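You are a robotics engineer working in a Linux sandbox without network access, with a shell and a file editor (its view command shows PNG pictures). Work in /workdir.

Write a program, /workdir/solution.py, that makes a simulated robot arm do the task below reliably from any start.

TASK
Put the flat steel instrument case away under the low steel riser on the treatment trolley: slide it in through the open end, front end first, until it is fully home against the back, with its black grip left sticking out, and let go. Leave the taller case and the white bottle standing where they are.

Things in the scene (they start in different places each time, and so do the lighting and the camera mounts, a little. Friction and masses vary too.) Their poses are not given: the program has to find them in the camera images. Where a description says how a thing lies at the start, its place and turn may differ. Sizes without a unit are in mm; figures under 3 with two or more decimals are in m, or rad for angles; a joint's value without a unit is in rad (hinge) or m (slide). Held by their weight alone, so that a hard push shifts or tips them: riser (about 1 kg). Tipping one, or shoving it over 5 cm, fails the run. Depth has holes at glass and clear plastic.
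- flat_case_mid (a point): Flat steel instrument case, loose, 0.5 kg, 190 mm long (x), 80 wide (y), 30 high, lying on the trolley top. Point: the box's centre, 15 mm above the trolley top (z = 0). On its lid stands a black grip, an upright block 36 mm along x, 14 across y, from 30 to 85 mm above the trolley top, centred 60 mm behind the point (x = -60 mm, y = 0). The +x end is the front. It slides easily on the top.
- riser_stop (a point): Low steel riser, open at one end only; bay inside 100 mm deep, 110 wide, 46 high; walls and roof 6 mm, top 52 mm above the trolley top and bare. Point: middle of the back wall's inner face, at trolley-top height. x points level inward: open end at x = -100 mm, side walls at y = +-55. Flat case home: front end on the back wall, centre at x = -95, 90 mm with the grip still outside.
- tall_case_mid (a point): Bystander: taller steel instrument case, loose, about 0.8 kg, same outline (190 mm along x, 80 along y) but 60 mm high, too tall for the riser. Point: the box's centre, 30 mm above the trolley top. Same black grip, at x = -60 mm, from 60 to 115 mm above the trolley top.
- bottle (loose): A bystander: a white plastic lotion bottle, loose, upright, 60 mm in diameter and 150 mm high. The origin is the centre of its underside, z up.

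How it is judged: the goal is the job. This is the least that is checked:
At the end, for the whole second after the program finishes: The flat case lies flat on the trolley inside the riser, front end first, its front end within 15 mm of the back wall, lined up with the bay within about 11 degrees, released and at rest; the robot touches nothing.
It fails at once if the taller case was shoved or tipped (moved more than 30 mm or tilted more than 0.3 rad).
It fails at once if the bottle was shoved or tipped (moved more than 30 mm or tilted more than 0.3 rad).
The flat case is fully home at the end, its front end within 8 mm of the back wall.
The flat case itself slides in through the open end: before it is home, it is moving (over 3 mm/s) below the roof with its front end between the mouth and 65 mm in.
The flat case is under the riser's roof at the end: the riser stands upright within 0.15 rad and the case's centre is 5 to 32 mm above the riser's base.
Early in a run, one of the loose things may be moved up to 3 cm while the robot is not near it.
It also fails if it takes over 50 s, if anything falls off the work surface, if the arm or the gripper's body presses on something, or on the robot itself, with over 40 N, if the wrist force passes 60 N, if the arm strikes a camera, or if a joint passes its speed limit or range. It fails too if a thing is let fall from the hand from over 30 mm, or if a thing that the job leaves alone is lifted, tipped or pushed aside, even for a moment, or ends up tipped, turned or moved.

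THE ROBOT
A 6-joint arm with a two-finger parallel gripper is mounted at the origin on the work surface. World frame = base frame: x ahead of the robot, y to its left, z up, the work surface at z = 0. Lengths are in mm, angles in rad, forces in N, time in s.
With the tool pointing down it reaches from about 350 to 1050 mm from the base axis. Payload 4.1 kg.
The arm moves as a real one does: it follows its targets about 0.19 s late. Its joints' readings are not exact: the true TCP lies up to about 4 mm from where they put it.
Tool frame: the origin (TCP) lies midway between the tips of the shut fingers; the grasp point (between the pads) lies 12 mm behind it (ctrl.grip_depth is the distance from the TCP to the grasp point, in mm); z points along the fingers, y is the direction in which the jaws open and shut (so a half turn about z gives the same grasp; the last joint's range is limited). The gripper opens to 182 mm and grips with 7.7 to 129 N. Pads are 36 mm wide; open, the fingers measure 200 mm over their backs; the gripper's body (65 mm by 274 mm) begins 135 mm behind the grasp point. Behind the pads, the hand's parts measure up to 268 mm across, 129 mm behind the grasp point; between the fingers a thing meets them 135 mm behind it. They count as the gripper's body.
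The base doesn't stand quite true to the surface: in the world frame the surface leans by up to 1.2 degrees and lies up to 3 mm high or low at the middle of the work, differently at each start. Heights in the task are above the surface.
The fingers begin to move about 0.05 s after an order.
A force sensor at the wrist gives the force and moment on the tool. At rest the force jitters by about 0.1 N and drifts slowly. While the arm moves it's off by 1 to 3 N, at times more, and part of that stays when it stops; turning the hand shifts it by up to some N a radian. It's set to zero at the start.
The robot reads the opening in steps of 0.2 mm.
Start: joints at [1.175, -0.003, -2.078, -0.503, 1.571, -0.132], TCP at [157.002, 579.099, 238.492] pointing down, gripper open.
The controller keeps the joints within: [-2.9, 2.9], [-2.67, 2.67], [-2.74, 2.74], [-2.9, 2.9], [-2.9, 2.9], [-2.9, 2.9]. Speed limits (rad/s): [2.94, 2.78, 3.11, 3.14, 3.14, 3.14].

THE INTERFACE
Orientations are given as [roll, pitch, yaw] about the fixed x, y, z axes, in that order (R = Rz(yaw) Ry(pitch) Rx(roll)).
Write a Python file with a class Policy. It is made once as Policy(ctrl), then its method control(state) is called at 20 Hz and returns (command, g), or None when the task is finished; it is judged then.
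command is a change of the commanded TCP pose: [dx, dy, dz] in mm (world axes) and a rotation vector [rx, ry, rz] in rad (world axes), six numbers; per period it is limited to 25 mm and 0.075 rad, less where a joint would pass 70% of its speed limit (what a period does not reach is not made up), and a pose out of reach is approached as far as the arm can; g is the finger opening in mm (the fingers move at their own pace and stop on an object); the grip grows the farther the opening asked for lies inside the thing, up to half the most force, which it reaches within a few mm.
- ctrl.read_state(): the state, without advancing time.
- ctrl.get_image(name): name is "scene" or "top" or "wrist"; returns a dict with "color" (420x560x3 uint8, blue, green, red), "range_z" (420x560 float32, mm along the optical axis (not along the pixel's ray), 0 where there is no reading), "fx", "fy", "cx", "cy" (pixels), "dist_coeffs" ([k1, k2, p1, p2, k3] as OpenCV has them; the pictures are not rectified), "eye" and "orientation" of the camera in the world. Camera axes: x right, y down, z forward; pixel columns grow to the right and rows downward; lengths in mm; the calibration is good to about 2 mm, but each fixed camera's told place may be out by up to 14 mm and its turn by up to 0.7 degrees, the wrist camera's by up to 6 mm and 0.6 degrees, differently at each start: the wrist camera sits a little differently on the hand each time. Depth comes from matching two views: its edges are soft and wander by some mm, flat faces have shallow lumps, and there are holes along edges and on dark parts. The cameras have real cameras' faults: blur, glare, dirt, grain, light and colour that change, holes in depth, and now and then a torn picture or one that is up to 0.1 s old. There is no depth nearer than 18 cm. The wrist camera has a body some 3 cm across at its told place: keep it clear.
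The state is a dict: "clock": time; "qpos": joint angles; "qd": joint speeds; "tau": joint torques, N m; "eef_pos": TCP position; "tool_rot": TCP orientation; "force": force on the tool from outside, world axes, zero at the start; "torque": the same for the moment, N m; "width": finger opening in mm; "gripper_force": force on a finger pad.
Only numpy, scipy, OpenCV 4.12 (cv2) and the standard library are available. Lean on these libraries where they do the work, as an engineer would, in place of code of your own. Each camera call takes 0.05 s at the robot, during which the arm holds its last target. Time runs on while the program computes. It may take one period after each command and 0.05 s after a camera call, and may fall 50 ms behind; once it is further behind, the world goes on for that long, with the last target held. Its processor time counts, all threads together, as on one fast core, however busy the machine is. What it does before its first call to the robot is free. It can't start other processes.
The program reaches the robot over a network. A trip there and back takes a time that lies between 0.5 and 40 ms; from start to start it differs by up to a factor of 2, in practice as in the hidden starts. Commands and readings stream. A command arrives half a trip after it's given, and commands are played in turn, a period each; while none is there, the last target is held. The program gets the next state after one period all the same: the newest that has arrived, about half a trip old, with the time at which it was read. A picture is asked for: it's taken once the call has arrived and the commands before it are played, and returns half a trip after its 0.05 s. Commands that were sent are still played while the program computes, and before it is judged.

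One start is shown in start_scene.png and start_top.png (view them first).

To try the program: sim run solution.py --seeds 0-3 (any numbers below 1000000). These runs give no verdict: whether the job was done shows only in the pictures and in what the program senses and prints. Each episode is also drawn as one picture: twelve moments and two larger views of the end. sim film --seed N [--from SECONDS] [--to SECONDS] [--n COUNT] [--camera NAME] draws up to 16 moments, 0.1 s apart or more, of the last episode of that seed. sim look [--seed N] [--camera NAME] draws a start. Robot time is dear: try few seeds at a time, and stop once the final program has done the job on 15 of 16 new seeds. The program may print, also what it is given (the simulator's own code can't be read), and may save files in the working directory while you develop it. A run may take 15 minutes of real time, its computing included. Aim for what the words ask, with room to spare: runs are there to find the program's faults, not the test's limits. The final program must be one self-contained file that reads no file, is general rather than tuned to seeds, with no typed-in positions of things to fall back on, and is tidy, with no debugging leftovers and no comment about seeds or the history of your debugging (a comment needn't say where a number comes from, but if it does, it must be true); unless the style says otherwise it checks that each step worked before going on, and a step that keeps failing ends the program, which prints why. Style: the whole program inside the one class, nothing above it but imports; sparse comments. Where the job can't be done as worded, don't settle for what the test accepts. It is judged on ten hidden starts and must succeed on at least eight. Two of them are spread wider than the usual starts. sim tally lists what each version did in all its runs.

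View /workdir/start_scene.png

View /workdir/start_top.png

```bash
cd /workdir; ls -la; sim --help; nproc; python3 -c "import numpy,scipy,cv2;print(numpy.__version__,scipy.__version__,cv2.__version__)"
```

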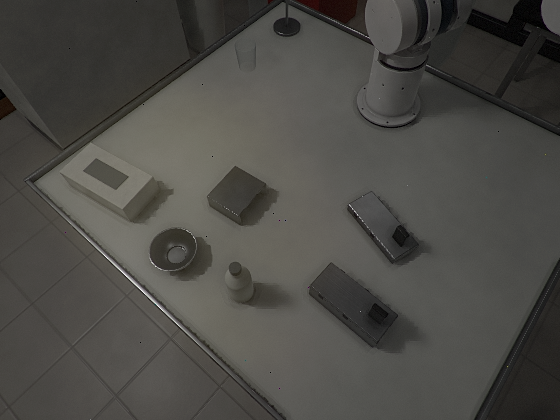

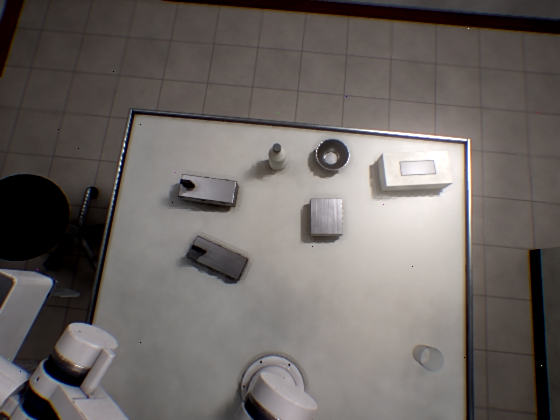

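```text
total 528
drwxr-xr-x  3 agent agent   4096 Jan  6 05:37 .
drwxr-xr-x 23 root  root    4096 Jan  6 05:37 ..
drwxr-xr-x  2 agent agent   4096 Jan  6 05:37 pics
-rw-r--r--  1 agent agent 281857 Jan  1  1970 start_scene.png
-rw-r--r--  1 agent agent 242110 Jan  1  1970 start_top.png
usage: sim [-h] {run,look,film,tally} ...

positional arguments:
  {run,look,film,tally}

options:
  -h, --help            show this help message and exit
4
2.3.5 1.16.1 4.12.0
```

```bash
cd /workdir; for c in run look film tally; do sim $c --help; done; ls pics
cat > grab.py <<'E'
import numpy as np, pickle, os, time
class Policy:
    def __init__(s, ctrl):
        s.c=ctrl
    def control(s, st):
        d={n:[s.c.get_image(n) for _ in range(2)] for n in ('scene','top','wrist')}
        d['st']=st
        print(st, s.c.grip_depth)
        for n in ('scene','top','wrist'): print(n,{k:v for k,v in d[n][0].items() if k not in('color','range_z')})
        os.makedirs('data',exist_ok=True)
        pickle.dump(d,open('data/g_%d.pkl'%time.time_ns(),'wb'))
        return None
E
sim run grab.py --seeds 0-5; ls data pics
```

```text
usage: sim run [-h] [--seeds SEEDS] [--film] program

positional arguments:
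  program

options:
  -h, --help     show this help message and exit
  --seeds SEEDS
  --film
usage: sim look [-h] [--seed SEED] [--camera CAMERA]

options:
  -h, --help       show this help message and exit
  --seed SEED
  --camera CAMERA
usage: sim film [-h] [--seed SEED] [--from START] [--to STOP] [--n N]
                [--camera CAMERA]

options:
  -h, --help       show this help message and exit
  --seed SEED
  --from START
  --to STOP
  --n N
  --camera CAMERA
usage: sim tally [-h] [program]

positional arguments:
  program

options:
  -h, --help  show this help message and exit
seed 0: ran (1.84 s)
  peaks (forces smoothed over 0.04 s; joint_speed as a share of its limit): {'wrist_N': 0.03, 'joint_speed': 0.0}
  printed:
    {'clock': 0.0, 'qpos': array([ 1.17448236, -0.00296234, -2.0783174 , -0.50315552,  1.57079909,
           -0.13154812]), 'qd': array([ 1.24542073e-03, -6.98067495e-04, -2.79663582e-03, -9.89918230e-04,
           -2.07691731e-03,  3.44733807e-06]), 'tau': array([-2.22182109e-02, -4.01444867e+01,  3.70611204e+01, -6.46419353e+00,
           -1.48133026e-03,  9.29201175e-03]), 'eef_pos': array([156.83331333, 578.66868854, 237.78730608]), 'tool_rot': array([-3.14140585e+00,  1.39073258e-03,  1.30603061e+00]), 'force': array([0., 0., 0.]), 'torque': array([-5.75990504e-05, -8.10437040e-04,  4.90241794e-04]), 'gripper_force': 0.0, 'width': 182.262} 11.5
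    scene {'fx': 403.18833333333333, 'fy': 403.18833333333333, 'cx': 279.5, 'cy': 209.5, 'dist_coeffs': array([-0.,  0.,  0.,  0.,  0.]), 'eye': array([942.74319663, 341.81878014, 964.48050252]), 'orientation': array([-2.62594946, -0.02207844,  2.29182471])}
    top {'fx': 342.97375, 'fy': 342.57124999999996, 'cx': 283.70875, 'cy': 212.5975, 'dist_coeffs': array([-5.293e-02,  5.821e-02,  7.000e-05,  2.400e-04, -1.911e-02]), 'eye': array([ 340.77419468,  -11.22020626, 1175.88289949]), 'orientation': array([-2.94547773,  0.01382585, -1.60294249])}
    wrist {'fx': 381.745, 'fy': 382.2816666666667, 'cx': 279.5, 'cy': 209.5, 'dist_coeffs': array([-0.03683,  0.055  ,  0.     ,  0.     ,  0.     ]), 'eye': array([193.1462807 , 656.38168069, 481.86611206]), 'orientation': array([ 2.90797618e+00,  4.09874056e-04, -2.65189085e-01])}
seed 1: ran (1.74 s)
  peaks (forces smoothed over 0.04 s; joint_speed as a share of its limit): {'wrist_N': 0.02, 'joint_speed': 0.0}
  printed:
    {'clock': 0.0, 'qpos': array([ 1.17451428, -0.00294722, -2.07835403, -0.50317821,  1.57081084,
           -0.13148862]), 'qd': array([-0.00028704,  0.00027421, -0.00134459,  0.00021197,  0.00255246,
            0.00241805]), 'tau': array([-4.84842301e-01, -2.80688697e+01,  3.73910785e+01, -6.49650750e+00,
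            7.14433498e-04,  2.16857843e-02]), 'eef_pos': array([156.80637482, 578.6630689 , 237.76154754]), 'tool_rot': array([-3.14139048e+00,  1.41800502e-03,  1.30600303e+00]), 'force': array([0., 0., 0.]), 'torque': array([0.00939343, 0.00626192, 0.00353955]), 'gripper_force': 0.0, 'width': 182.262} 11.5
    scene {'fx': 403.18833333333333, 'fy': 403.18833333333333, 'cx': 279.5, 'cy': 209.5, 'dist_coeffs': array([-0.,  0.,  0.,  0.,  0.]), 'eye': array([963.691051  , 334.45158638, 904.97240037]), 'orientation': array([-2.60860729, -0.0164045 ,  2.24549071])}
    top {'fx': 342.97375, 'fy': 342.57124999999996, 'cx': 283.70875, 'cy': 212.5975, 'dist_coeffs': array([-5.293e-02,  5.821e-02,  7.000e-05,  2.400e-04, -1.911e-02]), 'eye': array([ 332.67850313,   16.76676145, 1191.67736193]), 'orientation': array([-2.95286607,  0.01274475, -1.61183323])}
    wrist {'fx': 381.745, 'fy': 382.2816666666667, 'cx': 279.5, 'cy': 209.5, 'dist_coeffs': array([-0.03683,  0.055  ,  0.     ,  0.     ,  0.     ]), 'eye': array([193.14168036, 656.38042098, 481.86517904]), 'orientation': array([ 2.90797751e+00,  4.14614715e-04, -2.65179804e-01])}
seed 2: ran (1.84 s)
  peaks (forces smoothed over 0.04 s; joint_speed as a share of its limit): {'wrist_N': 0.05, 'joint_speed': 0.0}
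  printed:
    {'clock': 0.0, 'qpos': array([ 1.17453266, -0.00293894, -2.07833308, -0.50315639,  1.57078005,
           -0.13147066]), 'qd': array([-0.00061949, -0.00077308,  0.00140359,  0.00114801,  0.00134062,
           -0.00178341]), 'tau': array([ 9.09032889e-02, -2.88947727e+01,  3.69844165e+01, -6.45669873e+00,
            6.34327237e-03, -1.67038486e-02]), 'eef_pos': array([156.80602906, 578.665367  , 237.76425622]), 'tool_rot': array([-3.14141983e+00,  1.43111637e-03,  1.30600346e+00]), 'force': array([0., 0., 0.]), 'torque': array([-0.0001442 ,  0.00136466,  0.00102908]), 'gripper_force': 0.0, 'width': 182.262} 11.5
    scene {'fx': 403.18833333333333, 'fy': 403.18833333333333, 'cx': 279.5, 'cy': 209.5, 'dist_coeffs': array([-0.,  0.,  0.,  0.,  0.]), 'eye': array([955.83489831, 352.10863118, 941.68695338]), 'orientation': array([-2.61776114e+00, -1.42126888e-03,  2.28657441e+00])}
    top {'fx': 342.97375, 'fy': 342.57124999999996, 'cx': 283.70875, 'cy': 212.5975, 'dist_coeffs': array([-5.293e-02,  5.821e-02,  7.000e-05,  2.400e-04, -1.911e-02]), 'eye': array([ 327.18403111,   11.91868614, 1201.01306657]), 'orientation': array([-2.93400295,  0.01411212, -1.68266006])}
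    wrist {'fx': 381.745, 'fy': 382.2816666666667, 'cx': 279.5, 'cy': 209.5, 'dist_coeffs': array([-0.03683,  0.055  ,  0.     ,  0.     ,  0.     ]), 'eye': array([193.14740986, 656.38554568, 481.85903132]), 'orientation': array([ 2.90797439e+00,  4.08604808e-04, -2.65191638e-01])}
seed 3: ran (1.75 s)
  peaks (forces smoothed over 0.04 s; joint_speed as a share of its limit): {'wrist_N': 0.03, 'joint_speed': 0.0}
  printed:
    {'clock': 0.0, 'qpos': array([ 1.17450054, -0.00294348, -2.0783558 , -0.50316003,  1.57082516,
           -0.13150039]), 'qd': array([-0.00107415,  0.00126945, -0.00027798,  0.00153919, -0.00065801,
           -0.00124304]), 'tau': array([ 5.75710870e-01, -2.88798008e+01,  2.84564210e+01, -6.43191432e+00,
            5.86450445e-02, -3.60599311e-03]), 'eef_pos': array([156.80748172, 578.65625264, 237.75422964]), 'tool_rot': array([-3.14137316e+00,  1.43961406e-03,  1.30600107e+00]), 'force': array([0., 0., 0.]), 'torque': array([-0.00739492,  0.00115825,  0.00563734]), 'gripper_force': 0.0, 'width': 182.262} 11.5
    scene {'fx': 403.18833333333333, 'fy': 403.18833333333333, 'cx': 279.5, 'cy': 209.5, 'dist_coeffs': array([-0.,  0.,  0.,  0.,  0.]), 'eye': array([942.27812623, 346.08271333, 945.39990017]), 'orientation': array([-2.62961075,  0.01613292,  2.27800406])}
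    top {'fx': 342.97375, 'fy': 342.57124999999996, 'cx': 283.70875, 'cy': 212.5975, 'dist_coeffs': array([-5.293e-02,  5.821e-02,  7.000e-05,  2.400e-04, -1.911e-02]), 'eye': array([ 319.72805211,    5.3944292 , 1194.71996393]), 'orientation': array([-2.95106326,  0.0070982 , -1.54731201])}
    wrist {'fx': 381.745, 'fy': 382.2816666666667, 'cx': 279.5, 'cy': 209.5, 'dist_coeffs': array([-0.03683,  0.055  ,  0.     ,  0.     ,  0.     ]), 'eye': array([193.15477655, 656.38002297, 481.86549068]), 'orientation': array([ 2.90797417e+00,  3.99276606e-04, -2.65202218e-01])}
seed 4: ran (1.73 s)
  peaks (forces smoothed over 0.04 s; joint_speed as a share of its limit): {'wrist_N': 0.03, 'joint_speed': 0.0}
  printed:
    {'clock': 0.0, 'qpos': array([ 1.17451698, -0.00294646, -2.07834609, -0.50314242,  1.57081298,
           -0.13150218]), 'qd': array([-0.00016719,  0.00072264, -0.00037916, -0.00059326, -0.0011284 ,
            0.00054725]), 'tau': array([-3.54345422e-01, -2.80945829e+01,  2.87574882e+01, -6.49202428e+00,
           -3.11144809e-02, -1.26132860e-02]), 'eef_pos': array([156.80140594, 578.65709308, 237.75786552]), 'tool_rot': array([-3.14138459e+00,  1.44609507e-03,  1.30601930e+00]), 'force': array([0., 0., 0.]), 'torque': array([ 0.0013118 , -0.00245351,  0.0114812 ]), 'gripper_force': 0.0, 'width': 182.262} 11.5
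    scene {'fx': 403.18833333333333, 'fy': 403.18833333333333, 'cx': 279.5, 'cy': 209.5, 'dist_coeffs': array([-0.,  0.,  0.,  0.,  0.]), 'eye': array([968.77263875, 377.4902508 , 941.23270072]), 'orientation': array([-2.5776887 , -0.00348058,  2.24947864])}
    top {'fx': 342.97375, 'fy': 342.57124999999996, 'cx': 283.70875, 'cy': 212.5975, 'dist_coeffs': array([-5.293e-02,  5.821e-02,  7.000e-05,  2.400e-04, -1.911e-02]), 'eye': array([ 329.66056587,    5.40047227, 1193.6103608 ]), 'orientation': array([-2.94688322, -0.0047262 , -1.48515003])}
    wrist {'fx': 381.745, 'fy': 382.2816666666667, 'cx': 279.5, 'cy': 209.5, 'dist_coeffs': array([-0.03683,  0.055  ,  0.     ,  0.     ,  0.     ]), 'eye': array([193.14635331, 656.37792365, 481.86550382]), 'orientation': array([ 2.90797701e+00,  4.11861454e-04, -2.65182480e-01])}
seed 5: ran (1.76 s)
  peaks (forces smoothed over 0.04 s; joint_speed as a share of its limit): {'wrist_N': 0.03, 'joint_speed': 0.0}
  printed:
    {'clock': 0.0, 'qpos': array([ 1.1745151 , -0.00296144, -2.07834475, -0.50319486,  1.57081571,
           -0.13153044]), 'qd': array([ 0.00065956,  0.00247921, -0.00108489, -0.00170167,  0.00051935,
           -0.00022609]), 'tau': array([-3.73269019e-02, -2.90145253e+01,  2.83944586e+01, -6.43140393e+00,
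           -3.15982322e-02,  1.08360420e-02]), 'eef_pos': array([156.80879348, 578.67408001, 237.77922893]), 'tool_rot': array([-3.14139086e+00,  1.37755560e-03,  1.30604567e+00]), 'force': array([0., 0., 0.]), 'torque': array([-0.0110494 , -0.0038862 , -0.00094267]), 'gripper_force': 0.0, 'width': 182.262} 11.5
    scene {'fx': 403.18833333333333, 'fy': 403.18833333333333, 'cx': 279.5, 'cy': 209.5, 'dist_coeffs': array([-0.,  0.,  0.,  0.,  0.]), 'eye': array([952.89757639, 329.18032504, 945.33813991]), 'orientation': array([-2.62538944, -0.024573  ,  2.32474371])}
    top {'fx': 342.97375, 'fy': 342.57124999999996, 'cx': 283.70875, 'cy': 212.5975, 'dist_coeffs': array([-5.293e-02,  5.821e-02,  7.000e-05,  2.400e-04, -1.911e-02]), 'eye': array([ 327.50750234,    4.45763204, 1177.21657243]), 'orientation': array([-2.94738016e+00,  7.27949800e-04, -1.59217036e+00])}
    wrist {'fx': 381.745, 'fy': 382.2816666666667, 'cx': 279.5, 'cy': 209.5, 'dist_coeffs': array([-0.03683,  0.055  ,  0.     ,  0.     ,  0.     ]), 'eye': array([193.14368098, 656.38716847, 481.86021939]), 'orientation': array([ 2.90797582e+00,  4.10927628e-04, -2.65189050e-01])}
6 run
data:
g_1799213886244793425.pkl
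g_1799213886962149030.pkl
g_1799213887119555653.pkl
g_1799213887200244507.pkl
g_1799213891197477720.pkl
g_1799213891298799461.pkl

pics:
```

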